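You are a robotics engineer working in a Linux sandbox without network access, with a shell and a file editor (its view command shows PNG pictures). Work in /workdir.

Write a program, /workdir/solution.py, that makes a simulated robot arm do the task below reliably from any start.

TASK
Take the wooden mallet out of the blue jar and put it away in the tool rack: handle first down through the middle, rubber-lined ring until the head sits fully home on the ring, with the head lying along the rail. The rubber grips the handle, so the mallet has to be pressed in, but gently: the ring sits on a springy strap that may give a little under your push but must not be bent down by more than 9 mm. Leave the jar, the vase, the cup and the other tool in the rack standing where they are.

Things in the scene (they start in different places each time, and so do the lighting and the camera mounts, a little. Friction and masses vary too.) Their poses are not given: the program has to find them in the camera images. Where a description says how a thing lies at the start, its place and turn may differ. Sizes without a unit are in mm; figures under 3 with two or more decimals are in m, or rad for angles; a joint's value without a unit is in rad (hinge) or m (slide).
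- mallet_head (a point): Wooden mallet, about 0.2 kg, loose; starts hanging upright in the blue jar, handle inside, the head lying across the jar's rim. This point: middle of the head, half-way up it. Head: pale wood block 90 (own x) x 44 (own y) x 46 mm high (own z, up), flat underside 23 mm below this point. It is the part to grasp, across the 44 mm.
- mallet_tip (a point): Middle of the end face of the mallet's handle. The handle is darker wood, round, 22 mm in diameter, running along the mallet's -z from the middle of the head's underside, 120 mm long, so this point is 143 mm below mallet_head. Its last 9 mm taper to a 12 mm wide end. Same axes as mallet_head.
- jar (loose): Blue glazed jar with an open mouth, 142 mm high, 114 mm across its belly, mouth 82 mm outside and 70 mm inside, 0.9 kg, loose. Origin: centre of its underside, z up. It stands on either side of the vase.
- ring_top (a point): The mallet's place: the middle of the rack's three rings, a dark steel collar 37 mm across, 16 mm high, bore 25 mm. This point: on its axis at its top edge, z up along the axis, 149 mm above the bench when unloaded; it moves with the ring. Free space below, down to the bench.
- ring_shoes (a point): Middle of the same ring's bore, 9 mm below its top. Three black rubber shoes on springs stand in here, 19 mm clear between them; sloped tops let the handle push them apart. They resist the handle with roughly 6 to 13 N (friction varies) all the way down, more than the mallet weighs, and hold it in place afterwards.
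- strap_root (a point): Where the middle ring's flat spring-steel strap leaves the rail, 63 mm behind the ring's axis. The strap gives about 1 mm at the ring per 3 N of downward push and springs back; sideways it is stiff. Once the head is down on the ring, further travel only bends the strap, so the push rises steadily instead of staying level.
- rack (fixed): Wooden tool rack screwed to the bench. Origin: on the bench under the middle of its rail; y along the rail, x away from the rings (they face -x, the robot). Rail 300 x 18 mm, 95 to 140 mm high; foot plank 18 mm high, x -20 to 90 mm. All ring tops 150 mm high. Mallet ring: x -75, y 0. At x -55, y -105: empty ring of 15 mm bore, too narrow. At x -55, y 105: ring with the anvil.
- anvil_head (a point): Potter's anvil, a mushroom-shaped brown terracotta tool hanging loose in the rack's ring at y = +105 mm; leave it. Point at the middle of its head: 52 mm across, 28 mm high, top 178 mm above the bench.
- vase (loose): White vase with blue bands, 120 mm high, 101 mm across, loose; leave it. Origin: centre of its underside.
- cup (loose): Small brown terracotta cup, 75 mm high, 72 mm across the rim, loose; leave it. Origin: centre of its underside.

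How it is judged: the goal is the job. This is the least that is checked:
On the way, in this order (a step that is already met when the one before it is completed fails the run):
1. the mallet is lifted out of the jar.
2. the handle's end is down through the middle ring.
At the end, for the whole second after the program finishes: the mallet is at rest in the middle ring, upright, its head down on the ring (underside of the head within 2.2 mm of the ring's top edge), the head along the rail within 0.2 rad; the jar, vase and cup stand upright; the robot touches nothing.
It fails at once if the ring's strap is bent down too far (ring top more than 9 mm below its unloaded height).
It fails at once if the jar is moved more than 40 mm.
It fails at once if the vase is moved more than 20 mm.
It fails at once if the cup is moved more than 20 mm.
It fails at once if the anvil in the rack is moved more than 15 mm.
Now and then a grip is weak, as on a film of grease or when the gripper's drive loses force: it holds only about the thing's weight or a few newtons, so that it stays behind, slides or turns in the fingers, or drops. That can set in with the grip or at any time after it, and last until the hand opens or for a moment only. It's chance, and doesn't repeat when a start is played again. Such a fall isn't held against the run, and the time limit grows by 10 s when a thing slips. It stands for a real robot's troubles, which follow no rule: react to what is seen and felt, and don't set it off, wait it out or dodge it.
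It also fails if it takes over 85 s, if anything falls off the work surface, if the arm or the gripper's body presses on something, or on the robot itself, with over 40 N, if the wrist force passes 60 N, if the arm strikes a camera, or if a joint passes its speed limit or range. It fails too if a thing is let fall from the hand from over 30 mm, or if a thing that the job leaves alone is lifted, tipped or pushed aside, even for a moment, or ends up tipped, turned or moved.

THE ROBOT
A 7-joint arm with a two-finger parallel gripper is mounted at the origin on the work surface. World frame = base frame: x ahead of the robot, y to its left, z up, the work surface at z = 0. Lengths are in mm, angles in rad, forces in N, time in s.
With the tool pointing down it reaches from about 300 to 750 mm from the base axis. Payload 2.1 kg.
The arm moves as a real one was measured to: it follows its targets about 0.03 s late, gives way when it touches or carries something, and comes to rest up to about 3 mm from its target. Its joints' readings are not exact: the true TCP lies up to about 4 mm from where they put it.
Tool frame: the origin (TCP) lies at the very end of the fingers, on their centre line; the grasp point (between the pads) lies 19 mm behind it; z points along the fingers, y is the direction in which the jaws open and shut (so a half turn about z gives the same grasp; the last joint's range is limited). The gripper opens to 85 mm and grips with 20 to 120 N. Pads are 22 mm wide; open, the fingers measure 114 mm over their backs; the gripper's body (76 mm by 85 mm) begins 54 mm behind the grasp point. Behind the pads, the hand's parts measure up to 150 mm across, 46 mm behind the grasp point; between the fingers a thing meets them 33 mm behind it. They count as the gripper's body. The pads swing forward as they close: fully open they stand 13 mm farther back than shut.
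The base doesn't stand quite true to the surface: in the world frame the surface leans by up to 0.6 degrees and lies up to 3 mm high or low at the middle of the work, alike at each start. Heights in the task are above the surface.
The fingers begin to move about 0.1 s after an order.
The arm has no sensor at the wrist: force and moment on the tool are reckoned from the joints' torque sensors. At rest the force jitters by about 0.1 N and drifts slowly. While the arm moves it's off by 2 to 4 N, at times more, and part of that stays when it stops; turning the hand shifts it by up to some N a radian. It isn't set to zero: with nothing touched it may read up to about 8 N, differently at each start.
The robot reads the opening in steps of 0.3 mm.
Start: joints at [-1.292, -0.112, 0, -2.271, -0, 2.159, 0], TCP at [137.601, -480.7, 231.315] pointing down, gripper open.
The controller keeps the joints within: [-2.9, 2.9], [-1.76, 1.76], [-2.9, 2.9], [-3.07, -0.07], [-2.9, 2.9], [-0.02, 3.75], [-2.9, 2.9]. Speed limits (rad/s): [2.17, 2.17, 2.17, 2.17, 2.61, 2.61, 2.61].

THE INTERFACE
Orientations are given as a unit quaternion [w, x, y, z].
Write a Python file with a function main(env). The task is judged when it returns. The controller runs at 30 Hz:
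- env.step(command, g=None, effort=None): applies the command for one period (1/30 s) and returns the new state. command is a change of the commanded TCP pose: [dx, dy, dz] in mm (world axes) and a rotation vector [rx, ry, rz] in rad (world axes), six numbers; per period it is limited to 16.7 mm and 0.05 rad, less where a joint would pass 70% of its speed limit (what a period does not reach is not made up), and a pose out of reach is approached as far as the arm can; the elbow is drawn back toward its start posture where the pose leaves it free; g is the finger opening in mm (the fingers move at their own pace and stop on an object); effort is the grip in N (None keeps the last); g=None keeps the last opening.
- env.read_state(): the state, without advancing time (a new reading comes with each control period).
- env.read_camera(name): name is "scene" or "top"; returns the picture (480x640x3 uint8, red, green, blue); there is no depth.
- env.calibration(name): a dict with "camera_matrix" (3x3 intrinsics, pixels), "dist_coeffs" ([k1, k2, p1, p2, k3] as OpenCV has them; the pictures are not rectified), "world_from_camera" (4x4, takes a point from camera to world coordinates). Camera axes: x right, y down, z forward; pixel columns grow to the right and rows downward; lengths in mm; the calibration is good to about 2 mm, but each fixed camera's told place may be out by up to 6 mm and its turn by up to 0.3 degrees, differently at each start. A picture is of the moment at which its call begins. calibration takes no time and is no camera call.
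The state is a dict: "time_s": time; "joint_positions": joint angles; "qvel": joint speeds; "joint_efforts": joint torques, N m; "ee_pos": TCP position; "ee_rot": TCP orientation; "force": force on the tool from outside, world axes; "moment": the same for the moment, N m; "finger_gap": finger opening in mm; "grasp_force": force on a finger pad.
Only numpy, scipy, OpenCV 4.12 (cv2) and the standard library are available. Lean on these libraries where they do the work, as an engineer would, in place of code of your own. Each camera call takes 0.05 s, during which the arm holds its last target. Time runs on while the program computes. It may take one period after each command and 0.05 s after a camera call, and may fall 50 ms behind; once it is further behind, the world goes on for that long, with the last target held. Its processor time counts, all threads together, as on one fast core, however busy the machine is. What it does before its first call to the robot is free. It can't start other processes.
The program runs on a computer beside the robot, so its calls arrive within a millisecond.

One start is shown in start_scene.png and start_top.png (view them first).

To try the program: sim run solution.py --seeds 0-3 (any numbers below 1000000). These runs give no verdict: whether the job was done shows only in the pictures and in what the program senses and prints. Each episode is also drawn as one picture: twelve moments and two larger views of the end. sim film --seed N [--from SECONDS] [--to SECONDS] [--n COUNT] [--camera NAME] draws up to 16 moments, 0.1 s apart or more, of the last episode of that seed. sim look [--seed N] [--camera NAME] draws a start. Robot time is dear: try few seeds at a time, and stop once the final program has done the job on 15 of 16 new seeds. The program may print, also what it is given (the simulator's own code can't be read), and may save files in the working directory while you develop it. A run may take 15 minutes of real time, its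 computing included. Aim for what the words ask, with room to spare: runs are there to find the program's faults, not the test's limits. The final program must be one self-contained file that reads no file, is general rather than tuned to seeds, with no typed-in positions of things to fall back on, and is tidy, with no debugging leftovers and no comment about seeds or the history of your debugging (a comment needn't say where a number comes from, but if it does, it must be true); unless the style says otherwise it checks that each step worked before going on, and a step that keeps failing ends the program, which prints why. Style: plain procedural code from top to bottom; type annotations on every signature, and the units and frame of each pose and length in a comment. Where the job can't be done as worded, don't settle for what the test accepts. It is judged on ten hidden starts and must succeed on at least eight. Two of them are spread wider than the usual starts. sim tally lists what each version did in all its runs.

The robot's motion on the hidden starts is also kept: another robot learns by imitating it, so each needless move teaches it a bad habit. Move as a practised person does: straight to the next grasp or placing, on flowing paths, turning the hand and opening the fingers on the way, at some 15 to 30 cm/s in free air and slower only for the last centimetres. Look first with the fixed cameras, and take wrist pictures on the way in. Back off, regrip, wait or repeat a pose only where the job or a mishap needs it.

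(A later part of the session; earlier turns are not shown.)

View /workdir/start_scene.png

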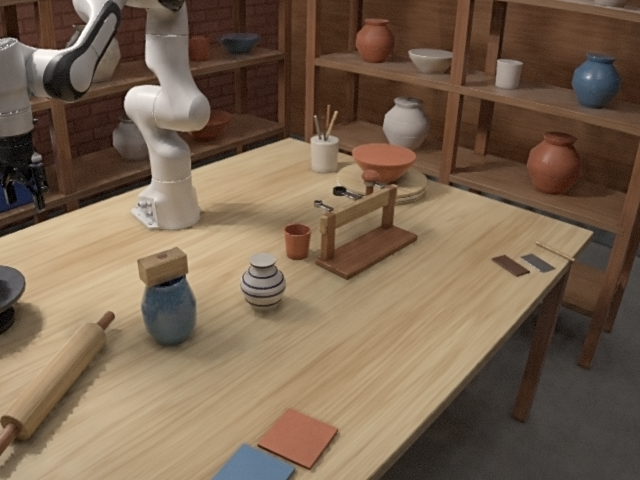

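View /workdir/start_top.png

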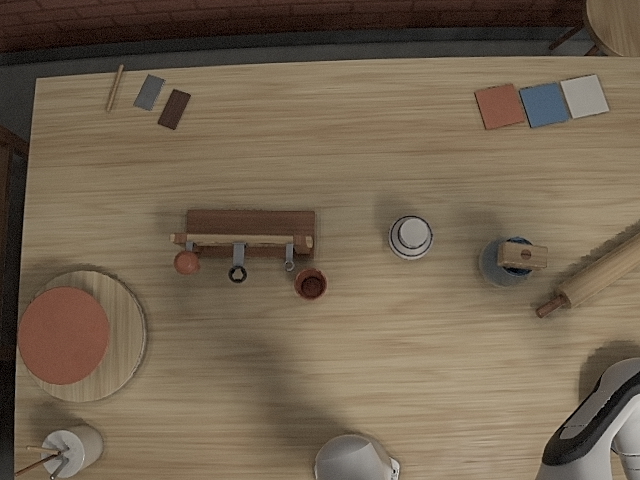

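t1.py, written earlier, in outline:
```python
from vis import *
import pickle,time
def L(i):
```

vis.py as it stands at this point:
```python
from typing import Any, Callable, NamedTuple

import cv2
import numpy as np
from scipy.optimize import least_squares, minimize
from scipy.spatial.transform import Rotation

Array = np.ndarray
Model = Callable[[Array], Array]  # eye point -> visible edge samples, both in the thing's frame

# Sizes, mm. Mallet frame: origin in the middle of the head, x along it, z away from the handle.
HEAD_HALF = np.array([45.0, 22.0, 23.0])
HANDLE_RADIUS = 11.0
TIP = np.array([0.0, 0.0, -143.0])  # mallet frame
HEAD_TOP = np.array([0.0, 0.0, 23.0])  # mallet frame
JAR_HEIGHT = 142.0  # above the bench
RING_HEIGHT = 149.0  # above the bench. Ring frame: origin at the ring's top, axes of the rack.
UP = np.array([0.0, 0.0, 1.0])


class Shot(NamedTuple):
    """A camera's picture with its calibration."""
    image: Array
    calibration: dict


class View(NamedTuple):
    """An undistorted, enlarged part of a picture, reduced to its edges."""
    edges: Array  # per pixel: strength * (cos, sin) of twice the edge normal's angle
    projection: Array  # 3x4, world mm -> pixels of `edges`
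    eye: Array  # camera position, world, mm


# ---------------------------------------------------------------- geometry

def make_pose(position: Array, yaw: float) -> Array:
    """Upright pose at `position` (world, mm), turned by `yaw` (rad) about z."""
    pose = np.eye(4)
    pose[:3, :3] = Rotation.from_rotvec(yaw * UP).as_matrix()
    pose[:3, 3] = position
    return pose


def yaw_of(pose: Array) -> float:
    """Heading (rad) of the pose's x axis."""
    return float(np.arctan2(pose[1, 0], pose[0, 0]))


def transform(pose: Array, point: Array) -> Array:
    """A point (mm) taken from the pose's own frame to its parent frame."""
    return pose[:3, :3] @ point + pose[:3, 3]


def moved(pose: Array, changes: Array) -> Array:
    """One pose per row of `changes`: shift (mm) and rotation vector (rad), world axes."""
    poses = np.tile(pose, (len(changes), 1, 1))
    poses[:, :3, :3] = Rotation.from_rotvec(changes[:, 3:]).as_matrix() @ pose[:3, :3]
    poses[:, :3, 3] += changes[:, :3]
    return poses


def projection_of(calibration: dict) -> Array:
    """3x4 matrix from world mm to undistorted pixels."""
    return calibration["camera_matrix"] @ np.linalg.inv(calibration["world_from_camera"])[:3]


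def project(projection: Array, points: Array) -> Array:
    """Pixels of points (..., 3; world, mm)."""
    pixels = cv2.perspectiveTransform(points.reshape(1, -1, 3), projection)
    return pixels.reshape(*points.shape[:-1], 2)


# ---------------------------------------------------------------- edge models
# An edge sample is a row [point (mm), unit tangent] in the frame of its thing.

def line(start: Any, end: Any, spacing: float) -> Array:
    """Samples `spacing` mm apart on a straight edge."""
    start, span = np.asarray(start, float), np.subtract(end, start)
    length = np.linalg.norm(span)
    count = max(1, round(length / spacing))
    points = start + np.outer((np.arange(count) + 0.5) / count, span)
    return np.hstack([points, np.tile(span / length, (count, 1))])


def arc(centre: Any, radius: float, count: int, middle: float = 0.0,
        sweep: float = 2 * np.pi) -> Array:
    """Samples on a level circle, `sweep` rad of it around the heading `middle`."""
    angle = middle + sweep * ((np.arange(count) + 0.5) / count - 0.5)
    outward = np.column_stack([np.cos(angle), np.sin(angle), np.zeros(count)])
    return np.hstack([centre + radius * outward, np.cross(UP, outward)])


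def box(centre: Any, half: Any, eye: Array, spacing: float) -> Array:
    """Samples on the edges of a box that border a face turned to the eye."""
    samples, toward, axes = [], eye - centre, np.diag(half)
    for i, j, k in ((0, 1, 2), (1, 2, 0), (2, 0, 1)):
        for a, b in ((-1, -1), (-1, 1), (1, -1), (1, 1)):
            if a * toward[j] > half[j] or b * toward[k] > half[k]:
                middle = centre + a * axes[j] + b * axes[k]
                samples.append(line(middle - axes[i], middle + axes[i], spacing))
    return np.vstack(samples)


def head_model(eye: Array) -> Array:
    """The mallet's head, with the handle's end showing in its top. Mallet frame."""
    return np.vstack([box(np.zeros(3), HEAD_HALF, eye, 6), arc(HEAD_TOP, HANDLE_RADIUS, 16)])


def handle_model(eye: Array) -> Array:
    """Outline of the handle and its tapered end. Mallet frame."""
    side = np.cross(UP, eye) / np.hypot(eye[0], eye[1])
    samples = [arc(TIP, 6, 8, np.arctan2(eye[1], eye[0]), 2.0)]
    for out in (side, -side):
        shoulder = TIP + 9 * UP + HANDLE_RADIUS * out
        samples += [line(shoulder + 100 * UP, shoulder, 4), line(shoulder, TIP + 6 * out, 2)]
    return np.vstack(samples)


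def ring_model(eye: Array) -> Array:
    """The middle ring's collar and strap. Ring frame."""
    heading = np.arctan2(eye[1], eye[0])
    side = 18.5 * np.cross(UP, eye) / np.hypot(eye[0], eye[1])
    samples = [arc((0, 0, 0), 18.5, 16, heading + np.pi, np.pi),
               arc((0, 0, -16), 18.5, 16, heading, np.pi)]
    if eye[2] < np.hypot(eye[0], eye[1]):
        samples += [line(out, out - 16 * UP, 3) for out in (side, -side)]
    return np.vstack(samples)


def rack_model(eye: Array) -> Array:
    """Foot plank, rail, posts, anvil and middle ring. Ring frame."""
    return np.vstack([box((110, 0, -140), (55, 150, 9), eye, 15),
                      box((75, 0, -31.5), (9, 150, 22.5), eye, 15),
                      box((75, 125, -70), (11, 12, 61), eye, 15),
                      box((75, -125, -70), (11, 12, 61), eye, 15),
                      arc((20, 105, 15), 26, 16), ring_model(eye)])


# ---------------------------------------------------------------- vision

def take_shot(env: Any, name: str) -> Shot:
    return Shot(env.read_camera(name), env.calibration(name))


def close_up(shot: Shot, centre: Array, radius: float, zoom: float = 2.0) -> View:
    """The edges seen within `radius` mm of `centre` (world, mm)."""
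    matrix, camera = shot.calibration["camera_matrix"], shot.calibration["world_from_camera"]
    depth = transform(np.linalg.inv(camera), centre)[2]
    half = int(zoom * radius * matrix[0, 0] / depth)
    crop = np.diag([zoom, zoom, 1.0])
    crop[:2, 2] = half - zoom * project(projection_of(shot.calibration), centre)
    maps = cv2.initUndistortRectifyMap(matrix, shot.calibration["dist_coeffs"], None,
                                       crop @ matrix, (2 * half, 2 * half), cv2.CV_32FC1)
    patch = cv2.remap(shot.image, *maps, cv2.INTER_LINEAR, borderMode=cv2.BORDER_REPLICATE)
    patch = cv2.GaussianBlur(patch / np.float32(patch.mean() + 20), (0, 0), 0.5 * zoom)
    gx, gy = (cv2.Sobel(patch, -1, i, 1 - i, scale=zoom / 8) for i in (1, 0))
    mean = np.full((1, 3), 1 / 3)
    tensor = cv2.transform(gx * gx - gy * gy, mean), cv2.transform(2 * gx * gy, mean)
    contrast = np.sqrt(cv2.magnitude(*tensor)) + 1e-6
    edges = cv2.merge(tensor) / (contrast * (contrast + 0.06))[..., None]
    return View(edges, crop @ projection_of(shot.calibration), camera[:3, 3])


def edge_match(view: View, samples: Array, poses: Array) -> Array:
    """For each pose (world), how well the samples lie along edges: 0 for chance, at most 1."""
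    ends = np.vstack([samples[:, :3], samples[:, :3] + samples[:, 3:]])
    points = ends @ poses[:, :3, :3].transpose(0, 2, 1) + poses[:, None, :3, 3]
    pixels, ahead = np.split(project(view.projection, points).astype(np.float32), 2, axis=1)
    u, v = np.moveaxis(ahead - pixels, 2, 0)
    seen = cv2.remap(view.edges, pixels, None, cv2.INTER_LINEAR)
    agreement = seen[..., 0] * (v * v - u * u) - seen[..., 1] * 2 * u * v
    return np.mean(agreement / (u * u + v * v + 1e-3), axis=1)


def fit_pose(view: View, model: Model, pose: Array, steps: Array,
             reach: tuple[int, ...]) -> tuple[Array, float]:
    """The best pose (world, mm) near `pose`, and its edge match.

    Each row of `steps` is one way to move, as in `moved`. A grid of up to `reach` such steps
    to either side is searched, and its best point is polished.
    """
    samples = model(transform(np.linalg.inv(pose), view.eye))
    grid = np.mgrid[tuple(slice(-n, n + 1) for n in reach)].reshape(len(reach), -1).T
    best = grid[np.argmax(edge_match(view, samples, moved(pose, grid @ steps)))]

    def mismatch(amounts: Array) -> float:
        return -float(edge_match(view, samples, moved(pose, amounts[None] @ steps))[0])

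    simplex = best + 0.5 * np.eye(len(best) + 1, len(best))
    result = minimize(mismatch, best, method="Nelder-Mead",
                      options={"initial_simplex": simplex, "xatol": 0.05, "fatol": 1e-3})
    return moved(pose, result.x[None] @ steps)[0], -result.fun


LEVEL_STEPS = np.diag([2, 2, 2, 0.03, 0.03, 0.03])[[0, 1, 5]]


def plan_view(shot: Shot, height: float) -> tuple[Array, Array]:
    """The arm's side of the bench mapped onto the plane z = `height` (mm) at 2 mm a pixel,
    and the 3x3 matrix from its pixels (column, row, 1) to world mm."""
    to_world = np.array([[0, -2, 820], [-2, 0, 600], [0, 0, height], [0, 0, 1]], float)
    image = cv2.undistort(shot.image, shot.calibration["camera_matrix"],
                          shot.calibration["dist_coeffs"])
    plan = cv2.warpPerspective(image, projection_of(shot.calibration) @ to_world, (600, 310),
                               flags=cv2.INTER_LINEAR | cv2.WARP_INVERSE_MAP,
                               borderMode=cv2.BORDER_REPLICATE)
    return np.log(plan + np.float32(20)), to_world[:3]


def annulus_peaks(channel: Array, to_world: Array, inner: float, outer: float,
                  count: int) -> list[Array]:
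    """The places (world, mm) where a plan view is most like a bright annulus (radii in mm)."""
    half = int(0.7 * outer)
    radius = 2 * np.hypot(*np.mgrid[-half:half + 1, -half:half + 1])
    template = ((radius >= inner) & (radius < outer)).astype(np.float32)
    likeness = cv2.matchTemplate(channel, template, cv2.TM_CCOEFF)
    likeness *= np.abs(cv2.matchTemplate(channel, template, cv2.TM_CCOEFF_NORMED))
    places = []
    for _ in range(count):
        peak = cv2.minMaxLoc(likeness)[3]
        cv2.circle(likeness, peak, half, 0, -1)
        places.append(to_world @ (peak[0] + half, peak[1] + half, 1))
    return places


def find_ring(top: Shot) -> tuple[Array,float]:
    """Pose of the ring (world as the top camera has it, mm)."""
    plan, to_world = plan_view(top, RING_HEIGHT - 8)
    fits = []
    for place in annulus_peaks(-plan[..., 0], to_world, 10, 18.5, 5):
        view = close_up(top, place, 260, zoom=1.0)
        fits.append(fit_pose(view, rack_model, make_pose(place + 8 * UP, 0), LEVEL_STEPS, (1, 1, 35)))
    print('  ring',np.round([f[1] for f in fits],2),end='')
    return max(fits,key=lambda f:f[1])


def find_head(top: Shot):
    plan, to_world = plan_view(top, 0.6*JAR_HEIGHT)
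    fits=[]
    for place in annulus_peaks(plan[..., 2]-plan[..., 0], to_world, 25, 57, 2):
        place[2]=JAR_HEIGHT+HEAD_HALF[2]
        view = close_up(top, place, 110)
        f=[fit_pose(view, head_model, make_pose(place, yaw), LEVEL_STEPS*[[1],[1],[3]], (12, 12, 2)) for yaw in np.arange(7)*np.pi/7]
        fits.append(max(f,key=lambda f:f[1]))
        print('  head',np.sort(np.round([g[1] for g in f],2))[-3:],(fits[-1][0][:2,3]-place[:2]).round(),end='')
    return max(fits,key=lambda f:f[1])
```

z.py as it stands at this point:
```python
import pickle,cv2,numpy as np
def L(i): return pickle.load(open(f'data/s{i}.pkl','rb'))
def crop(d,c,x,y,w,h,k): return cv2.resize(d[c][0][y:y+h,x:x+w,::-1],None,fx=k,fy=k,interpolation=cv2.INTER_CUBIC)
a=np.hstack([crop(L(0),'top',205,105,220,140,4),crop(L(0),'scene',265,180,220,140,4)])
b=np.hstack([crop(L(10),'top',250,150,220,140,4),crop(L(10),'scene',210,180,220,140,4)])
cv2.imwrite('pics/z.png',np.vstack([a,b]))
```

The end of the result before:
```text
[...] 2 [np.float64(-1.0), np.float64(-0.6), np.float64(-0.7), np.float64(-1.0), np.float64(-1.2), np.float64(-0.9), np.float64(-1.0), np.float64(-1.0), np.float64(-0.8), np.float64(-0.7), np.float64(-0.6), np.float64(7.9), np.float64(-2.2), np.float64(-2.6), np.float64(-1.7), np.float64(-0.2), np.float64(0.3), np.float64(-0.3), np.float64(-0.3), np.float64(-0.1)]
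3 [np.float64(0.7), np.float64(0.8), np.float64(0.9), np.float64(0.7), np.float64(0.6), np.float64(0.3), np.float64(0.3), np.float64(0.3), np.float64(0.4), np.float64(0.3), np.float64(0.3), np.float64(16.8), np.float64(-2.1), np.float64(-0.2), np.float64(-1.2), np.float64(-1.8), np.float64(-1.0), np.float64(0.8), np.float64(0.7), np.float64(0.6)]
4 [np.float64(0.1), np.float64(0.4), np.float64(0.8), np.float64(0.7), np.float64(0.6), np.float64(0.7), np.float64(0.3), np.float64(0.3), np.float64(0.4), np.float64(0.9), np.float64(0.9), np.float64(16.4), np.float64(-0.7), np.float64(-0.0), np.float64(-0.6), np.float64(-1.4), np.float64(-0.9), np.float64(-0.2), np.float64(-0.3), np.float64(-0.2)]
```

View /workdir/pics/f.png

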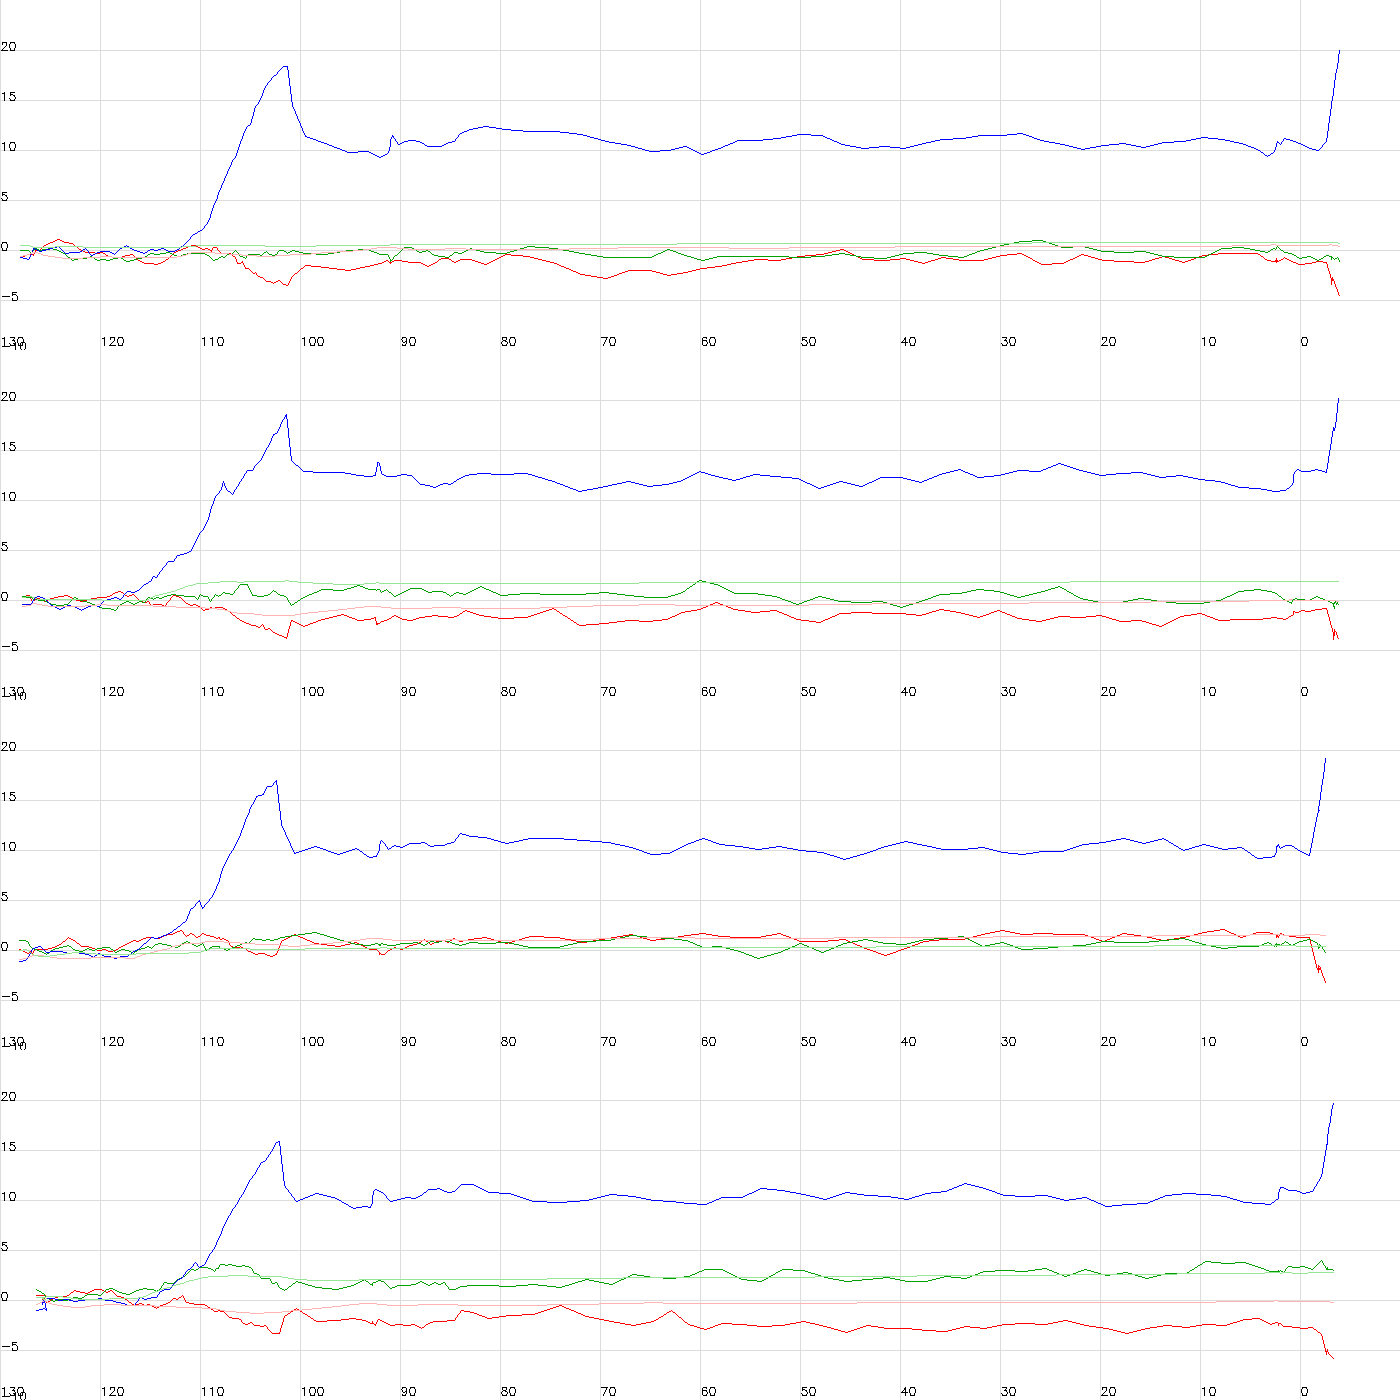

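```bash
cd /workdir; python3 - <<'E'
v=open('vis.py').read()
geom=v[v.index('# ---------------------------------------------------------------- geometry'):v.index('LEVEL_STEPS = np.diag')]
geom=geom.replace('''def take_shot(env: Any, name: str) -> Shot:
''','''def take_shot(env: Any, name: str) -> Shot:
    """A new picture from the named camera."""
''').replace('''def ring_model(''','''def mallet_model(eye: Array) -> Array:
    """The whole mallet. Mallet frame."""
    return np.vstack([box(np.zeros(3), HEAD_HALF, eye, 8), handle_model(eye)])


def ring_model(''').replace('''def transform(pose''','''def nearest_half_turn(yaw: float, near: float) -> float:
    """`yaw` plus the number of half turns that brings it closest to `near` (rad)."""
    return near + (yaw - near + np.pi / 2) % np.pi - np.pi / 2


def hand_pose(state: dict) -> Array:
    """Pose of the hand frame (world, mm)."""
    pose = make_pose(state["ee_pos"], 0)
    pose[:3, :3] = Rotation.from_quat(state["ee_rot"], scalar_first=True).as_matrix() * (1, -1, -1)
    return pose


def transform(pose''')
head='''"""Take the mallet out of the jar and press it home in the rack's middle ring.

Things are found by fitting edge models to the two fixed cameras' pictures. The cameras' poses are
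out by more than the ring forgives, so their errors are estimated together with the things' places
and the mallet's pose in the hand. The press is guided by force.

Lengths are in mm, angles in rad, forces in N; poses are 4x4 matrices. Frames:
  world   the robot's base frame, as its joints read.
  hand    origin at the TCP, y along the jaws' travel, z back toward the wrist.
  mallet  origin in the middle of the head, x along the head, z away from the handle.
  ring    origin at the top of the middle ring, axes of the rack (y along the rail).
"""
from typing import Any, Callable, NamedTuple

import cv2
import numpy as np
from scipy.interpolate import BSpline
from scipy.optimize import least_squares, minimize
from scipy.spatial.transform import Rotation

Array = np.ndarray
Model = Callable[[Array], Array]  # eye point -> visible edge samples, both in the thing's frame

PERIOD = 1 / 30  # s
UP = np.array([0.0, 0.0, 1.0])
HEAD_HALF = np.array([45.0, 22.0, 23.0])  # mm, mallet frame
HEAD_TOP = np.array([0.0, 0.0, 23.0])  # mm, mallet frame
TIP = np.array([0.0, 0.0, -143.0])  # mm, mallet frame
HANDLE_RADIUS = 11.0  # mm
HANDLE_LENGTH = 120.0  # mm
JAR_HEIGHT = 142.0  # mm above the bench
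RING_HEIGHT = 149.0  # mm above the bench

SPEED = 280.0  # mm/s in free air
ACCELERATION = 700.0  # mm/s^2
TURN_RATE = 1.0  # rad/s
OPEN = 85.0  # mm between the fingers
GRIP = 80.0  # N
GRASP_DEPTH = 12.0  # mm, TCP below the middle of the head
HOVER = 18.0  # mm, tip above the ring for the last look
MAX_PUSH = 23.0  # N; bends the strap by under 8 mm
HOME_GAP = 2.2  # mm, most that may show between ring and head
TRIES = 4

# Search steps for `fit_pose`: rows of shift (mm) and rotation vector (rad), world axes.
STEP_X, STEP_Y, STEP_Z, STEP_YAW = np.diag([2, 2, 2, 0, 0, 0.03])[[0, 1, 2, 5]]

# Parts of a Belief's vector.
TOP = slice(0, 6)  # correction of the top camera: shift (mm) and rotation vector, world axes
SCENE = slice(6, 12)  # the same for the scene camera
BENCH = slice(12, 15)  # height of the bench under the ring (world, mm), its slopes in x and y
RING = slice(15, 18)  # top of the ring (world, mm)
HEAD = slice(18, 21)  # middle of the head where it lay at the start (world, mm)
HOLD = slice(21, 27)  # mallet in the hand: shift (mm) and rotation vector, hand frame


class Failure(Exception):
    """The job cannot go on; the message says why."""


class Belief(NamedTuple):
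    """Gaussian estimate of the quantities above; updated in place."""
    mean: Array
    covariance: Array


'''+v[v.index('class Shot'):v.index('# ---------------------------------------------------------------- geometry')]
rest='''def plan_view(shot: Shot, centre: Array, half: tuple[int, int]) -> tuple[Array, Array]:
    """Log colours mapped onto the level plane within `half` (mm in x, y) of `centre` (world, mm),
    at 2 mm a pixel, and the 3x3 matrix from those pixels (column, row, 1) to world mm."""
    to_world = np.array([[2, 0, centre[0] - half[0]], [0, 2, centre[1] - half[1]],
                         [0, 0, centre[2]], [0, 0, 1]], float)
    image = cv2.undistort(shot.image, shot.calibration["camera_matrix"],
                          shot.calibration["dist_coeffs"])
    plan = cv2.warpPerspective(image, projection_of(shot.calibration) @ to_world, half,
                               flags=cv2.INTER_LINEAR | cv2.WARP_INVERSE_MAP,
                               borderMode=cv2.BORDER_REPLICATE)
    return np.log(plan + np.float32(20)), to_world[:3]


def reach_view(shot: Shot, height: float) -> tuple[Array, Array]:
    """Plan view of all that the arm reaches ahead of it, at `height` (world, mm)."""
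    return plan_view(shot, np.array([510, 0, height]), (330, 600))


def annulus_peaks(channel: Array, to_world: Array, inner: float, outer: float,
                  count: int) -> list[Array]:
    """The places (world, mm) where a plan view is most like a bright annulus (radii in mm)."""
    half = int(0.6 * outer) + 2
    radius = 2 * np.hypot(*np.mgrid[-half:half + 1, -half:half + 1])
    template = ((radius >= inner) & (radius < outer)).astype(np.float32)
    likeness = cv2.matchTemplate(channel, template, cv2.TM_CCOEFF)
    likeness *= np.abs(cv2.matchTemplate(channel, template, cv2.TM_CCOEFF_NORMED))
    places = []
    for _ in range(count):
        peak = cv2.minMaxLoc(likeness)[3]
        cv2.circle(likeness, peak, half, 0, -1)
        places.append(to_world @ (peak[0] + half, peak[1] + half, 1))
    return places


def best_fit(fits: list[tuple[Array, float]], least: float, what: str) -> Array:
    """The pose (world, mm) with the best edge match, which must come up to `least`."""
    pose, match = max(fits, key=lambda fit: fit[1])
    if match < least:
        raise Failure(f"cannot see {what} (edge match {match:.2f})")
    return pose


def find_ring(top: Shot) -> Array:
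    """Pose of the ring frame (world as the top camera has it, mm): a dark annulus on the rack."""
    plan, to_world = reach_view(top, RING_HEIGHT - 8)
    fits = [fit_pose(close_up(top, place, 260, zoom=1), rack_model, make_pose(place + 8 * UP, 0),
                     [STEP_X, STEP_Y, STEP_YAW], (1, 1, 35))
            for place in annulus_peaks(-plan[..., 0], to_world, 10, 18.5, 8)]
    pose = best_fit(fits, 0.2, "the rack from above")
    return fit_pose(close_up(top, pose[:3, 3], 50), ring_model, pose, [STEP_X, STEP_Y], (0, 0))[0]


def find_head(top: Shot) -> Array:
    """Pose of the mallet on the jar (world as the top camera has it, mm).

    Candidates are dark spots, like the handle's end in the head's top, near blue things.
    """
    plan, to_world = reach_view(top, 0.6 * JAR_HEIGHT)
    fits = []
    for blue in annulus_peaks(plan[..., 2] - plan[..., 0], to_world, 0, 57, 3):
        blue[2] = JAR_HEIGHT + 2 * HEAD_HALF[2]
        view = close_up(top, blue, 140)
        near, near_to_world = plan_view(top, blue, (80, 80))
        fits += [fit_pose(view, head_model, make_pose(spot - HEAD_TOP, yaw),
                          [STEP_X, STEP_Y, 2 * STEP_YAW], (1, 1, 13))
                 for spot in annulus_peaks(-near[..., 1], near_to_world, 0, HANDLE_RADIUS, 4)
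                 for yaw in (0, np.pi / 2)]
    pose = best_fit(fits, 0.26, "the mallet from above")
    return fit_pose(close_up(top, pose[:3, 3], 80), head_model, pose,
                    [STEP_X, STEP_Y, STEP_YAW], (1, 1, 2))[0]


# ---------------------------------------------------------------- estimation

def update(belief: Belief, errors: Callable[[Array], Array]) -> None:
    """Fold in measurements; `errors` gives their misfit, in standard deviations, to a vector."""
    root = np.linalg.cholesky(belief.covariance)
    result = least_squares(lambda z: np.r_[z, errors(belief.mean + root @ z)],
                           np.zeros(len(root)), method="lm", xtol=1e-2, ftol=1e-2)
    belief.mean[:] += root @ result.x
    belief.covariance[:] = root @ np.linalg.inv(result.jac.T @ result.jac) @ root.T


def corrected(shot: Shot, correction: Array) -> Shot:
    """The shot with its camera moved by `correction` (as in `moved`)."""
    camera = moved(shot.calibration["world_from_camera"], correction[None])[0]
    return Shot(shot.image, {**shot.calibration, "world_from_camera": camera})


def pixels_of(shot: Shot, points: Array) -> Array:
    """Undistorted pixels of points (world, mm) in a shot."""
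    return project(projection_of(shot.calibration), points)


def sight_error(shot: Shot, correction: Array, points: Array, pixels: Array) -> Array:
    """Misfit (standard deviations) of points (world, mm) to the pixels they were seen at."""
    return (pixels_of(corrected(shot, correction), points) - pixels).ravel() / 0.35


def hold_of(vector: Array) -> Array:
    """Pose of the mallet in the hand frame (mm)."""
    return moved(np.eye(4), vector[None, HOLD])[0]


def loosen_hold(belief: Belief, spread: tuple[float, ...]) -> None:
    """Forget the mallet's pose in the hand up to `spread` (mm and rad, hand frame)."""
    belief.covariance[HOLD, :] = belief.covariance[:, HOLD] = 0
    belief.covariance[HOLD, HOLD] = np.diag(np.square(spread))


def bench_height(vector: Array, point: Array) -> float:
    """Height of the bench under a point (both world, mm)."""
    return float(vector[BENCH] @ np.r_[1, (point - vector[RING])[:2]])


def survey(top: Shot, scene: Shot) -> tuple[Belief, Array, float]:
    """The first belief, the mallet's pose (world, mm) and the rail's heading (rad)."""
    ring_top, head_top = find_ring(top), find_head(top)

    view = close_up(scene, transform(ring_top, np.array([70, 0, -70])), 240)
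    rack = best_fit([fit_pose(view, rack_model, ring_top, [STEP_X, STEP_Y], (22, 22))],
                    0.2, "the rack from the side")
    ring_scene = fit_pose(view, ring_model, rack, [STEP_X, STEP_Y], (1, 1))[0]
    expected = make_pose((head_top + ring_scene - ring_top)[:3, 3], yaw_of(head_top))
    head_scene = best_fit([fit_pose(close_up(scene, expected[:3, 3], 100), head_model, expected,
                                    [STEP_X, STEP_Y], (10, 10))], 0.18, "the mallet from the side")

    camera_spread = [3, 3, 3, 0.003, 0.003, 0.003]
    spread = 2 * camera_spread + [2, 0.005, 0.005] + 6 * [50] + 6 * [1]
    belief = Belief(np.zeros(len(spread)), np.diag(np.square(spread)))
    belief.mean[RING], belief.mean[HEAD] = ring_top[:3, 3], head_top[:3, 3]
    in_top = pixels_of(top, np.array([ring_top[:3, 3], head_top[:3, 3]]))
    in_scene = pixels_of(scene, np.array([ring_scene[:3, 3], head_scene[:3, 3]]))

    def errors(vector: Array) -> Array:
        points = np.array([vector[RING], vector[HEAD]])
        heights = [point[2] - bench_height(vector, point) for point in points]
        return np.r_[sight_error(top, vector[TOP], points, in_top),
                     sight_error(scene, vector[SCENE], points, in_scene),
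                     np.subtract(heights, (RING_HEIGHT, JAR_HEIGHT + HEAD_HALF[2])) / 0.5]

    update(belief, errors)
    return belief, make_pose(belief.mean[HEAD], yaw_of(head_top)), yaw_of(ring_top) + np.pi / 2
'''
geom=geom.replace("pose: Array, steps: Array,","pose: Array, steps: list[Array],").replace("Each row of `steps`","Each of `steps`")
open('p1.py','w').write(head+geom+rest)
E
cat > t2.py <<'E'
import p1,time,pickle,numpy as np,cv2
from p1 import *
from t1 import draw
np.set_printoptions(suppress=True,linewidth=200)
bf=p1.best_fit
def spy(f,l,w):
    p=bf(f,l,w); print(round(max(x[1] for x in f),2),'/',round(max([x[1] for x in f if np.linalg.norm((x[0]-p)[:3,3])>8]+[0]),2),end='  | '); return p
p1.best_fit=spy
for i in range(24):
    d=pickle.load(open(f'data/s{i}.pkl','rb')); top,sc=[Shot(d[c][1],d['cal_'+c]) for c in('top','scene')]
    t=time.process_time(); print(i,end=': ');B,m,y=survey(top,sc); print(m[:3,3].round(1),round(yaw_of(m),2),B.mean[BENCH].round(4),round(time.process_time()-t,2))
E
OMP_NUM_THREADS=1 OPENBLAS_NUM_THREADS=1 python3 t2.py
```

```text
0: 0.36 / 0.14  | 0.47 / 0.17  | 0.44 / 0  | 0.45 / 0  | [564.8 -82.6 164.7] 0.07 [0.1054 0.0003 0.0015] 0.51
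1: 0.34 / 0.12  | 0.41 / 0.19  | 0.44 / 0  | 0.39 / 0  | [ 434.  -217.1  160.7] 1.18 [-1.4265  0.0028  0.0074] 0.39
2: 0.38 / 0.11  | 0.49 / 0.16  | 0.52 / 0  | 0.41 / 0  | [ 565.9 -277.8  163.1] -0.51 [ 0.2772 -0.      0.0052] 0.36
3: 0.34 / 0.12  | 0.53 / 0.2  | 0.44 / 0  | 0.42 / 0  | [ 416.1 -107.   163.7] 1.38 [-0.1972  0.0015  0.0027] 0.35
4: 0.31 / 0.11  | 0.46 / 0.18  | 0.44 / 0  | 0.44 / 0  | [ 411.3 -235.7  162.5] 1.57 [-0.3574  0.0011  0.0049] 0.34
5: 0.37 / 0.15  | 0.46 / 0.19  | 0.46 / 0  | 0.44 / 0  | [ 567.7 -248.1  163.5] 1.0 [-0.5686  0.0004  0.0025] 0.34
6: 0.32 / 0.11  | 0.38 / 0.17  | 0.48 / 0  | 0.36 / 0  | [ 600.  -237.   164.1] 0.34 [-0.0593 -0.0002  0.0023] 0.34
7: 0.34 / 0.13  | 0.47 / 0.16  | 0.4 / 0  | 0.37 / 0  | [ 648.6 -256.4  165. ] 0.08 [ 0.214  -0.0001  0.0005] 0.36
8: 0.35 / 0.16  | 0.48 / 0.18  | 0.42 / 0  | 0.43 / 0  | [ 590.8 -239.3  162.5] 1.34 [-0.9946 -0.0003  0.0029] 0.36
9: 0.36 / 0.12  | 0.42 / 0.19  | 0.49 / 0  | 0.4 / 0  | [470.7 -45.3 164.6] 1.37 [0.406  0.0012 0.0031] 0.37
10: 0.32 / 0.13  | 0.48 / 0.2  | 0.42 / 0  | 0.4 / 0  | [ 500.5 -173.1  162.5] 0.84 [-0.7088  0.      0.0062] 0.36
11: 0.31 / 0.14  | 0.48 / 0.19  | 0.44 / 0  | 0.55 / 0  | [552.8 -48.4 162.4] 0.67 [-0.8329 -0.0016  0.0044] 0.37
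12: 0.34 / 0.16  | 0.45 / 0.2  | 0.41 / 0  | 0.38 / 0  | [ 509.9 -169.6  160.8] 2.16 [-1.4432 -0.0008  0.0057] 0.37
13: 0.32 / 0.11  | 0.41 / 0.16  | 0.43 / 0  | 0.32 / 0  | [ 496.5 -160.2  165. ] 0.07 [-0.303  -0.     -0.0009] 0.36
14: 0.32 / 0.13  | 0.46 / 0.2  | 0.37 / 0  | 0.31 / 0  | [ 445.9 -153.2  163.3] 1.68 [0.0186 0.0012 0.0044] 0.38
15: 0.31 / 0.15  | 0.4 / 0.17  | 0.43 / 0  | 0.35 / 0  | [ 466.5 -319.3  162.9] -0.99 [-0.5519  0.0005  0.0035] 0.42
16: 0.37 / 0.14  | 0.44 / 0.18  | 0.48 / 0  | 0.35 / 0  | [ 600.8 -308.9  161.2] 1.39 [-0.4636 -0.0012  0.0064] 0.36
17: 0.38 / 0.13  | 0.51 / 0.18  | 0.45 / 0  | 0.42 / 0  | [ 488.1 -144.8  163.5] 1.65 [-0.9491  0.0005  0.0018] 0.36
18: 0.37 / 0.14  | 0.43 / 0.18  | 0.45 / 0  | 0.34 / 0  | [519.7 -97.4 161.5] -0.2 [-0.9118 -0.0001  0.0064] 0.36
19: 0.32 / 0.16  | 0.43 / 0.21  | 0.48 / 0  | 0.35 / 0  | [ 505.1 -408.4  162.2] -0.78 [0.0063 0.0003 0.0042] 0.37
20: 0.33 / 0.13  | 0.42 / 0.15  | 0.42 / 0  | 0.38 / 0  | [ 510.4 -196.9  163.6] 1.34 [-0.6734 -0.0005  0.0021] 0.4
21: 0.27 / 0.12  | 0.47 / 0.14  | 0.46 / 0  | 0.38 / 0  | [ 482.3 -268.8  162.4] 1.52 [0.2773 0.0012 0.0059] 0.35
22: 0.34 / 0.13  | 0.48 / 0.16  | 0.38 / 0  | 0.39 / 0  | [ 476.9 -116.2  164.3] 1.57 [-0.1732  0.0007  0.0022] 0.34
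23: 0.37 / 0.14  | 
Traceback (most recent call last):
  File "/workdir/t2.py", line 11, in <module>
    t=time.process_time(); print(i,end=': ');B,m,y=survey(top,sc); print(m[:3,3].round(1),round(yaw_of(m),2),B.mean[BENCH].round(4),round(time.process_time()-t,2))
                                                   ~~~~~~^^^^^^^^
  File "/workdir/p1.py", line 376, in survey
    ring_top, head_top = find_ring(top), find_head(top)
                                         ~~~~~~~~~^^^^^
  File "/workdir/p1.py", line 326, in find_head
    pose = best_fit(fits, 0.26, "the mallet from above")
  File "/workdir/t2.py", line 7, in spy
    p=bf(f,l,w); print(round(max(x[1] for x in f),2),'/',round(max([x[1] for x in f if np.linalg.norm((x[0]-p)[:3,3])>8]+[0]),2),end='  | '); return p
  File "/workdir/p1.py", line 297, in best_fit
    raise Failure(f"cannot see {what} (edge match {match:.2f})")
p1.Failure: cannot see the mallet from above (edge match 0.17)
```

```bash
cd /workdir; cat > t3.py <<'E'
import vis,pickle,io,contextlib
from p1 import *
import p1
R=[]
for i in range(24):
    d=pickle.load(open(f'data/s{i}.pkl','rb')); top=Shot(d['top'][1],d['cal_top'])
    with contextlib.redirect_stdout(io.StringIO()): h=vis.find_head(top)[0] if i!=10 else find_head(top)
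    plan,tw=reach_view(top,85); bl=annulus_peaks(plan[...,2]-plan[...,0],tw,0,57,3); k=np.argmin([np.linalg.norm((b-h[:3,3])[:2]) for b in bl]); b=bl[k]; b[2]=188
    n,tw=plan_view(top,b,(80,80)); row=[k,int(np.linalg.norm((b-h[:3,3])[:2]))]
    for w in([0,-1,0],[1,-2,0],[2,-3,0],[1,-1,-1],[2,-2,-1],[3,-3,-1],[4,-4,-1]):
        ds=[np.linalg.norm((s-h[:3,3])[:2]) for s in annulus_peaks(n@np.float32(w),tw,0,11,12)]; row.append((int(np.argmin(ds)),round(float(min(ds)),1)))
    print(i,row)
E
python3 t3.py
```

```text
0 [np.int64(2), 41, (0, 1.9), (0, 1.9), (0, 1.9), (0, 1.9), (0, 1.9), (0, 1.9), (0, 1.9)]
1 [np.int64(2), 51, (0, 0.3), (0, 0.3), (0, 0.3), (0, 0.3), (0, 0.3), (0, 0.3), (0, 0.3)]
2 [np.int64(2), 11, (1, 1.1), (0, 1.1), (0, 1.1), (0, 1.1), (0, 1.1), (0, 1.1), (0, 1.1)]
3 [np.int64(2), 3, (1, 0.6), (0, 0.6), (0, 0.6), (0, 0.6), (0, 0.6), (0, 0.6), (0, 0.6)]
4 [np.int64(2), 8, (1, 2.5), (1, 2.5), (0, 2.5), (0, 2.5), (0, 2.5), (0, 2.5), (0, 2.5)]
5 [np.int64(1), 22, (0, 1.2), (0, 1.2), (0, 1.2), (0, 1.2), (0, 1.2), (0, 1.2), (0, 1.2)]
6 [np.int64(2), 25, (0, 1.1), (0, 1.1), (0, 1.1), (0, 1.1), (0, 1.1), (0, 1.1), (0, 1.1)]
7 [np.int64(2), 22, (1, 2.7), (0, 2.7), (0, 2.7), (0, 2.7), (0, 2.7), (0, 2.7), (0, 2.7)]
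8 [np.int64(2), 29, (1, 1.6), (1, 1.6), (0, 1.6), (0, 1.6), (0, 1.6), (0, 1.6), (0, 1.6)]
9 [np.int64(2), 50, (1, 2.0), (1, 2.0), (0, 2.0), (0, 2.0), (0, 2.0), (0, 2.0), (0, 2.0)]
10 [np.int64(2), 48, (0, 0.8), (0, 0.8), (0, 0.8), (0, 0.8), (0, 0.8), (0, 0.8), (0, 0.8)]
11 [np.int64(2), 58, (0, 1.3), (0, 0.9), (0, 0.9), (0, 0.9), (0, 0.9), (0, 0.9), (0, 0.9)]
12 [np.int64(2), 6, (0, 0.7), (0, 0.7), (0, 0.7), (0, 0.7), (0, 0.7), (0, 0.7), (0, 0.7)]
13 [np.int64(1), 38, (0, 1.0), (0, 1.0), (0, 1.0), (0, 1.0), (0, 1.0), (0, 1.0), (0, 1.0)]
14 [np.int64(2), 4, (1, 1.4), (1, 1.4), (0, 1.4), (0, 1.4), (0, 1.4), (0, 1.4), (0, 1.4)]
15 [np.int64(2), 6, (2, 1.4), (1, 1.4), (1, 1.4), (1, 1.4), (1, 1.4), (0, 1.4), (0, 1.4)]
16 [np.int64(2), 24, (1, 1.7), (0, 1.7), (0, 1.7), (0, 1.7), (0, 1.7), (0, 1.7), (0, 1.7)]
17 [np.int64(2), 9, (0, 1.3), (0, 1.3), (0, 1.3), (0, 1.3), (0, 1.3), (0, 1.3), (0, 1.3)]
18 [np.int64(2), 47, (1, 1.3), (1, 1.3), (0, 1.3), (0, 1.3), (0, 1.3), (0, 1.3), (0, 1.3)]
19 [np.int64(2), 12, (3, 0.8), (3, 0.8), (4, 0.8), (4, 0.8), (3, 0.8), (3, 0.8), (3, 0.8)]
20 [np.int64(2), 41, (0, 1.0), (0, 1.0), (0, 1.0), (0, 1.0), (0, 1.0), (0, 1.0), (0, 1.0)]
21 [np.int64(2), 6, (2, 1.5), (1, 1.5), (1, 1.5), (1, 1.5), (0, 1.5), (0, 1.5), (0, 1.5)]
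22 [np.int64(2), 8, (0, 0.7), (0, 0.7), (0, 0.7), (0, 0.7), (0, 0.7), (0, 0.7), (0, 0.7)]
23 [np.int64(1), 167, (3, 90.9), (3, 90.9), (3, 90.9), (3, 90.9), (3, 90.9), (3, 90.9), (2, 90.9)]
```

```bash
cd /workdir; sed -i 's/plan\[...,2\]-plan\[...,0\],tw,0,57,3/plan@np.float32([-3,0,2]),tw,0,57,4/; s/for w in(.*):$/for w in([4,-4,-1],[6,-6,-1]):/' t3.py; python3 t3.py
```

```text
0 [np.int64(2), 41, (0, 1.9), (0, 1.9)]
1 [np.int64(2), 43, (0, 0.3), (0, 0.3)]
2 [np.int64(2), 8, (0, 1.1), (0, 1.1)]
3 [np.int64(3), 52, (0, 0.6), (0, 0.6)]
4 [np.int64(2), 10, (0, 2.5), (0, 2.5)]
5 [np.int64(1), 46, (0, 1.2), (0, 1.2)]
6 [np.int64(1), 30, (0, 1.1), (0, 1.1)]
7 [np.int64(0), 25, (0, 2.7), (0, 2.7)]
8 [np.int64(1), 40, (0, 1.6), (0, 1.6)]
9 [np.int64(2), 42, (0, 2.0), (0, 2.0)]
10 [np.int64(1), 46, (0, 0.8), (0, 0.8)]
11 [np.int64(2), 53, (0, 0.9), (0, 0.9)]
12 [np.int64(3), 8, (0, 0.7), (0, 0.7)]
13 [np.int64(1), 36, (0, 1.0), (0, 1.0)]
14 [np.int64(2), 45, (0, 1.4), (0, 1.4)]
15 [np.int64(3), 1, (0, 1.4), (0, 1.4)]
16 [np.int64(0), 27, (0, 1.7), (0, 1.7)]
17 [np.int64(2), 9, (0, 1.3), (0, 1.3)]
18 [np.int64(2), 10, (0, 1.3), (0, 1.3)]
19 [np.int64(1), 29, (3, 0.8), (2, 0.8)]
20 [np.int64(2), 52, (0, 1.0), (0, 1.0)]
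21 [np.int64(1), 4, (0, 1.5), (0, 1.5)]
22 [np.int64(2), 52, (0, 0.7), (0, 0.7)]
23 [np.int64(2), 10, (0, 1.5), (0, 1.5)]
```

```bash
cd /workdir; cat > t3.py <<'E'
import vis,pickle,io,contextlib
from p1 import *
for i in range(24):
    d=pickle.load(open(f'data/s{i}.pkl','rb')); top=Shot(d['top'][1],d['cal_top'])
    with contextlib.redirect_stdout(io.StringIO()): h=vis.find_head(top)[0] if i!=10 else find_head(top)
    plan,tw=reach_view(top,188); row=[]
    ch=plan@np.float32([6,-6,-1])
    blue=cv2.blur((plan[...,2]>plan[...,0]).astype(np.float32),(61,61))
    S=annulus_peaks(ch,tw,0,11,60); ds=[np.linalg.norm((s-h[:3,3])[:2]) for s in S]; k=int(np.argmin(ds))
    bl=np.array([blue[int((s[1]+600)/2),int((s[0]-180)/2)] for s in S])
    print(i,k,round(ds[k],1),bl[k].round(2),(bl[:k]>.05).sum(),(bl>.05).sum())
E
python3 t3.py
```

```text
0 0 1.9 0.15 0 11
1 0 0.3 0.13 0 10
2 0 1.1 0.13 0 14
3 0 0.6 0.07 0 15
4 0 2.5 0.1 0 12
5 0 1.2 0.14 0 11
6 0 1.1 0.02 0 9
7 0 2.7 0.11 0 16
8 0 1.6 0.14 0 22
9 0 2.0 0.1 0 11
10 0 0.8 0.14 0 14
11 0 0.9 0.08 0 12
12 0 0.7 0.11 0 11
13 0 1.0 0.12 0 10
14 1 1.4 0.07 0 13
15 12 1.4 0.05 0 14
16 0 1.7 0.12 0 15
17 0 1.3 0.12 0 7
18 0 1.3 0.06 0 15
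19 24 0.8 0.05 3 11
20 0 1.0 0.0 0 10
21 0 1.5 0.08 0 15
22 0 0.7 0.09 0 16
23 1 1.5 0.06 0 11
```

```bash
cd /workdir; python3 - <<'E'
s=open('p1.py').read()
a=s.index("    patch = cv2.GaussianBlur(patch /"); b=s.index("def edge_match")
s=s[:a]+"    return View(edge_field(patch, zoom), crop @ projection_of(shot.calibration), camera[:3, 3])\n\n\n"+s[b:]
s=s.replace("def close_up(",'''def edge_field(image: Array, zoom: float) -> Array:
    """Per pixel, the edge's strength (0 to 1) times (cos, sin) of twice its normal's angle."""
    smooth = cv2.GaussianBlur(image / np.float32(image.mean() + 20), (0, 0), 0.5 * zoom)
    gx, gy = (cv2.Sobel(smooth, -1, i, 1 - i, scale=zoom / 8) for i in (1, 0))
    mean = np.full((1, 3), 1 / 3)
    tensor = cv2.transform(gx * gx - gy * gy, mean), cv2.transform(2 * gx * gy, mean)
    contrast = np.sqrt(cv2.magnitude(*tensor)) + 1e-6
    return cv2.merge(tensor) / (contrast * (contrast + 0.06))[..., None]


def close_up(''').replace("# per pixel: strength * (cos, sin) of twice the edge normal's angle","# as from `edge_field`")
a=s.index("def plan_view"); b=s.index("# ---------------------------------------------------------------- estimation")
s=s[:a]+'''def best_fit(fits: list[tuple[Array, float]], least: float, what: str) -> Array:
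    """The pose (world, mm) with the best edge match, which must come up to `least`."""
    pose, match = max(fits, key=lambda fit: fit[1])
    if match < least:
        raise Failure(f"cannot see {what} (edge match {match:.2f})")
    return pose


def plan_view(shot: Shot, height: float) -> tuple[Array, Array]:
    """What the arm reaches ahead of it, mapped onto the plane z = `height` (world, mm) at 2 mm a
    pixel, and the 3x3 matrix from those pixels (column, row, 1) to world mm."""
    to_world = np.array([[2, 0, 170], [0, 2, -600], [0, 0, height], [0, 0, 1]], float)
    image = cv2.undistort(shot.image, shot.calibration["camera_matrix"],
                          shot.calibration["dist_coeffs"])
    plan = cv2.warpPerspective(image, projection_of(shot.calibration) @ to_world, (340, 600),
                               flags=cv2.INTER_LINEAR | cv2.WARP_INVERSE_MAP,
                               borderMode=cv2.BORDER_REPLICATE)
    return plan, to_world[:3]


def peaks(likeness: Array, count: int) -> list[tuple[int, int]]:
    """Column and row of a map's highest separate peaks."""
    rows, columns = np.nonzero(likeness == cv2.dilate(likeness, np.ones((15, 15))))
    best = np.argsort(-likeness[rows, columns])[:count]
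    return list(zip(columns[best], rows[best]))


def scan(top: Shot, outline: Array, height: float, yaws: Array, count: int) -> list[Array]:
    """The likeliest poses (world, mm) of a flat outline lying level at `height` (world, mm)."""
    plan, to_world = plan_view(top, height)
    edges = cv2.split(edge_field(plan, 1.0))
    half = int(np.linalg.norm(outline[:, :2], axis=1).max() / 2) + 1
    best, best_yaw = np.zeros((2, *plan.shape[:2]), np.float32)
    for yaw in yaws:
        turn = make_pose(np.zeros(3), yaw)[:2, :2]
        columns, rows = np.rint(turn @ outline[:, :2].T / 2 + half).astype(int)
        u, v = turn @ outline[:, 3:5].T
        kernels = np.zeros((2, 2 * half + 1, 2 * half + 1), np.float32)
        kernels[:, rows, columns] = v * v - u * u, -2 * u * v
        likeness = sum(cv2.filter2D(part, -1, kernel) for part, kernel in zip(edges, kernels))
        best_yaw[likeness > best] = yaw
        best = np.maximum(best, likeness)
    return [make_pose(to_world @ (column, row, 1), best_yaw[row, column])
            for column, row in peaks(best, count)]


def find_ring(top: Shot) -> Array:
    """Pose of the ring frame (world as the top camera has it, mm): a dark annulus on the rack."""
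    plan, to_world = plan_view(top, RING_HEIGHT - 8)
    radius = 2 * np.hypot(*np.mgrid[-13:14, -13:14])
    template = np.where((radius > 10) & (radius < 18.5), 0, 1).astype(np.float32)
    likeness = cv2.matchTemplate(np.log(plan[..., 0] + np.float32(20)), template,
                                 cv2.TM_CCOEFF_NORMED)
    places = [to_world @ (column + 13, row + 13, 1) + 8 * UP for column, row in peaks(likeness, 8)]
    fits = [fit_pose(close_up(top, place, 260, zoom=1), rack_model, make_pose(place, 0),
                     [STEP_X, STEP_Y, STEP_YAW], (1, 1, 35)) for place in places]
    pose = best_fit(fits, 0.2, "the rack from above")
    return fit_pose(close_up(top, pose[:3, 3], 50), ring_model, pose, [STEP_X, STEP_Y], (0, 0))[0]


def find_head(top: Shot) -> Array:
    """Pose of the mallet on the jar (world as the top camera has it, mm)."""
    face = head_model(1000 * UP)
    guesses = scan(top, face, JAR_HEIGHT + 2 * HEAD_HALF[2], np.arange(30) * np.pi / 30, 8)
    fits = [fit_pose(close_up(top, pose[:3, 3], 80), head_model, pose @ make_pose(-HEAD_TOP, 0),
                     [STEP_X, STEP_Y, STEP_YAW], (1, 1, 2)) for pose in guesses]
    return best_fit(fits, 0.28, "the mallet from above")


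'''+s[b:]
open('p1.py','w').write(s)
E
sed -i "s/print(round(max(x\[1\] for x in f),2),/print(int(np.argmax([x[1] for x in f])),round(max(x[1] for x in f),2),/; s/^np.set_print/cv2.setNumThreads(1);np.set_print/" t2.py
OMP_NUM_THREADS=1 OPENBLAS_NUM_THREADS=1 python3 t2.py
```

```text
0: 0 0.37 / 0.15  | 0 0.48 / 0.31  | 0 0.44 / 0  | 0 0.45 / 0  | [564.8 -82.6 164.7] 0.08 [0.0899 0.0003 0.0015] 0.8
1: 0 0.34 / 0.12  | 1 0.42 / 0.34  | 0 0.44 / 0  | 0 0.38 / 0  | [ 433.5 -217.1  160.8] 1.16 [-1.4313  0.0027  0.0072] 0.74
2: 0 0.38 / 0.13  | 1 0.5 / 0.35  | 0 0.52 / 0  | 0 0.41 / 0  | [ 565.9 -277.5  163. ] 2.63 [ 0.2849 -0.      0.0054] 0.75
3: 0 0.34 / 0.09  | 0 0.53 / 0.41  | 0 0.44 / 0  | 0 0.42 / 0  | [ 416.1 -107.2  164. ] 1.38 [-0.1917  0.0012  0.0022] 0.74
4: 0 0.31 / 0.12  | 0 0.47 / 0.31  | 0 0.44 / 0  | 0 0.44 / 0  | [ 411.3 -235.5  162.5] 1.58 [-0.3255  0.0012  0.005 ] 0.75
5: 0 0.37 / 0.15  | 1 0.47 / 0.32  | 0 0.46 / 0  | 0 0.44 / 0  | [ 567.7 -248.2  163.5] 1.0 [-0.5705  0.0004  0.0024] 0.74
6: 0 0.32 / 0.1  | 0 0.39 / 0.26  | 0 0.48 / 0  | 0 0.37 / 0  | [ 599.8 -237.   164.3] 0.34 [-0.0189 -0.0002  0.0019] 0.74
7: 0 0.33 / 0.13  | 2 0.48 / 0.31  | 0 0.39 / 0  | 0 0.37 / 0  | [ 648.5 -256.1  165. ] 0.08 [ 0.233  -0.0001  0.0005] 0.75
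8: 0 0.34 / 0.16  | 1 0.48 / 0.28  | 0 0.43 / 0  | 0 0.42 / 0  | [ 590.8 -239.1  162.5] 1.34 [-0.9894 -0.0003  0.0029] 0.73
9: 0 0.36 / 0.13  | 1 0.43 / 0.33  | 0 0.49 / 0  | 0 0.4 / 0  | [470.6 -45.5 164.5] 1.36 [0.374  0.0013 0.0032] 0.77
10: 0 0.32 / 0.12  | 1 0.49 / 0.33  | 0 0.42 / 0  | 0 0.4 / 0  | [ 500.6 -173.3  162.4] 0.84 [-0.74    0.      0.0065] 0.76
11: 0 0.3 / 0.14  | 0 0.49 / 0.28  | 0 0.44 / 0  | 0 0.54 / 0  | [553.  -48.6 162.2] 0.68 [-0.8628 -0.0017  0.0047] 0.73
12: 0 0.35 / 0.16  | 0 0.47 / 0.31  | 0 0.41 / 0  | 0 0.38 / 0  | [ 509.7 -169.5  161.3] 2.16 [-1.3684 -0.0006  0.0048] 0.73
13: 0 0.33 / 0.11  | 1 0.36 / 0.3  | 0 0.43 / 0  | 0 0.3 / 0  | [ 498.1 -159.   163.8] 0.16 [-0.4601  0.0001  0.0018] 0.74
14: 0 0.32 / 0.14  | 0 0.47 / 0.32  | 0 0.37 / 0  | 0 0.32 / 0  | [ 445.9 -153.2  163.3] 1.68 [0.0317 0.0012 0.0044] 0.73
15: 0 0.31 / 0.16  | 1 0.4 / 0.38  | 0 0.43 / 0  | 0 0.36 / 0  | [ 466.5 -319.4  162.9] 2.15 [-0.5308  0.0005  0.0034] 0.72
16: 0 0.38 / 0.14  | 1 0.45 / 0.35  | 0 0.48 / 0  | 0 0.34 / 0  | [ 600.8 -308.8  161.2] 1.39 [-0.461  -0.0012  0.0064] 0.76
17: 0 0.38 / 0.12  | 0 0.53 / 0.35  | 0 0.45 / 0  | 0 0.41 / 0  | [ 488.3 -145.   163.4] 1.65 [-0.9687  0.0006  0.0018] 0.72
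18: 0 0.37 / 0.14  | 1 0.45 / 0.3  | 0 0.45 / 0  | 0 0.34 / 0  | [519.7 -97.5 161.4] 2.94 [-0.9372 -0.0001  0.0066] 0.75
19: 0 0.32 / 0.16  | 1 0.44 / 0.28  | 0 0.48 / 0  | 0 0.35 / 0  | [ 504.4 -405.9  163.7] 2.36 [0.2284 0.0001 0.0023] 0.72
20: 0 0.33 / 0.11  | 1 0.42 / 0.32  | 0 0.42 / 0  | 0 0.38 / 0  | [ 511.2 -196.9  163.1] 1.33 [-0.747  -0.0007  0.0031] 0.73
21: 0 0.27 / 0.1  | 1 0.48 / 0.41  | 0 0.46 / 0  | 0 0.38 / 0  | [ 482.1 -268.8  162.4] 1.51 [0.2767 0.0012 0.0058] 0.72
22: 0 0.34 / 0.13  | 1 0.49 / 0.34  | 0 0.38 / 0  | 0 0.39 / 0  | [ 476.7 -115.8  164.6] 1.57 [-0.0784  0.0004  0.0012] 0.73
23: 0 0.37 / 0.13  | 0 0.47 / 0.31  | 0 0.41 / 0  | 0 0.33 / 0  | [ 413.8 -119.7  163.4] 1.94 [-0.1696  0.0009  0.0042] 0.72
```

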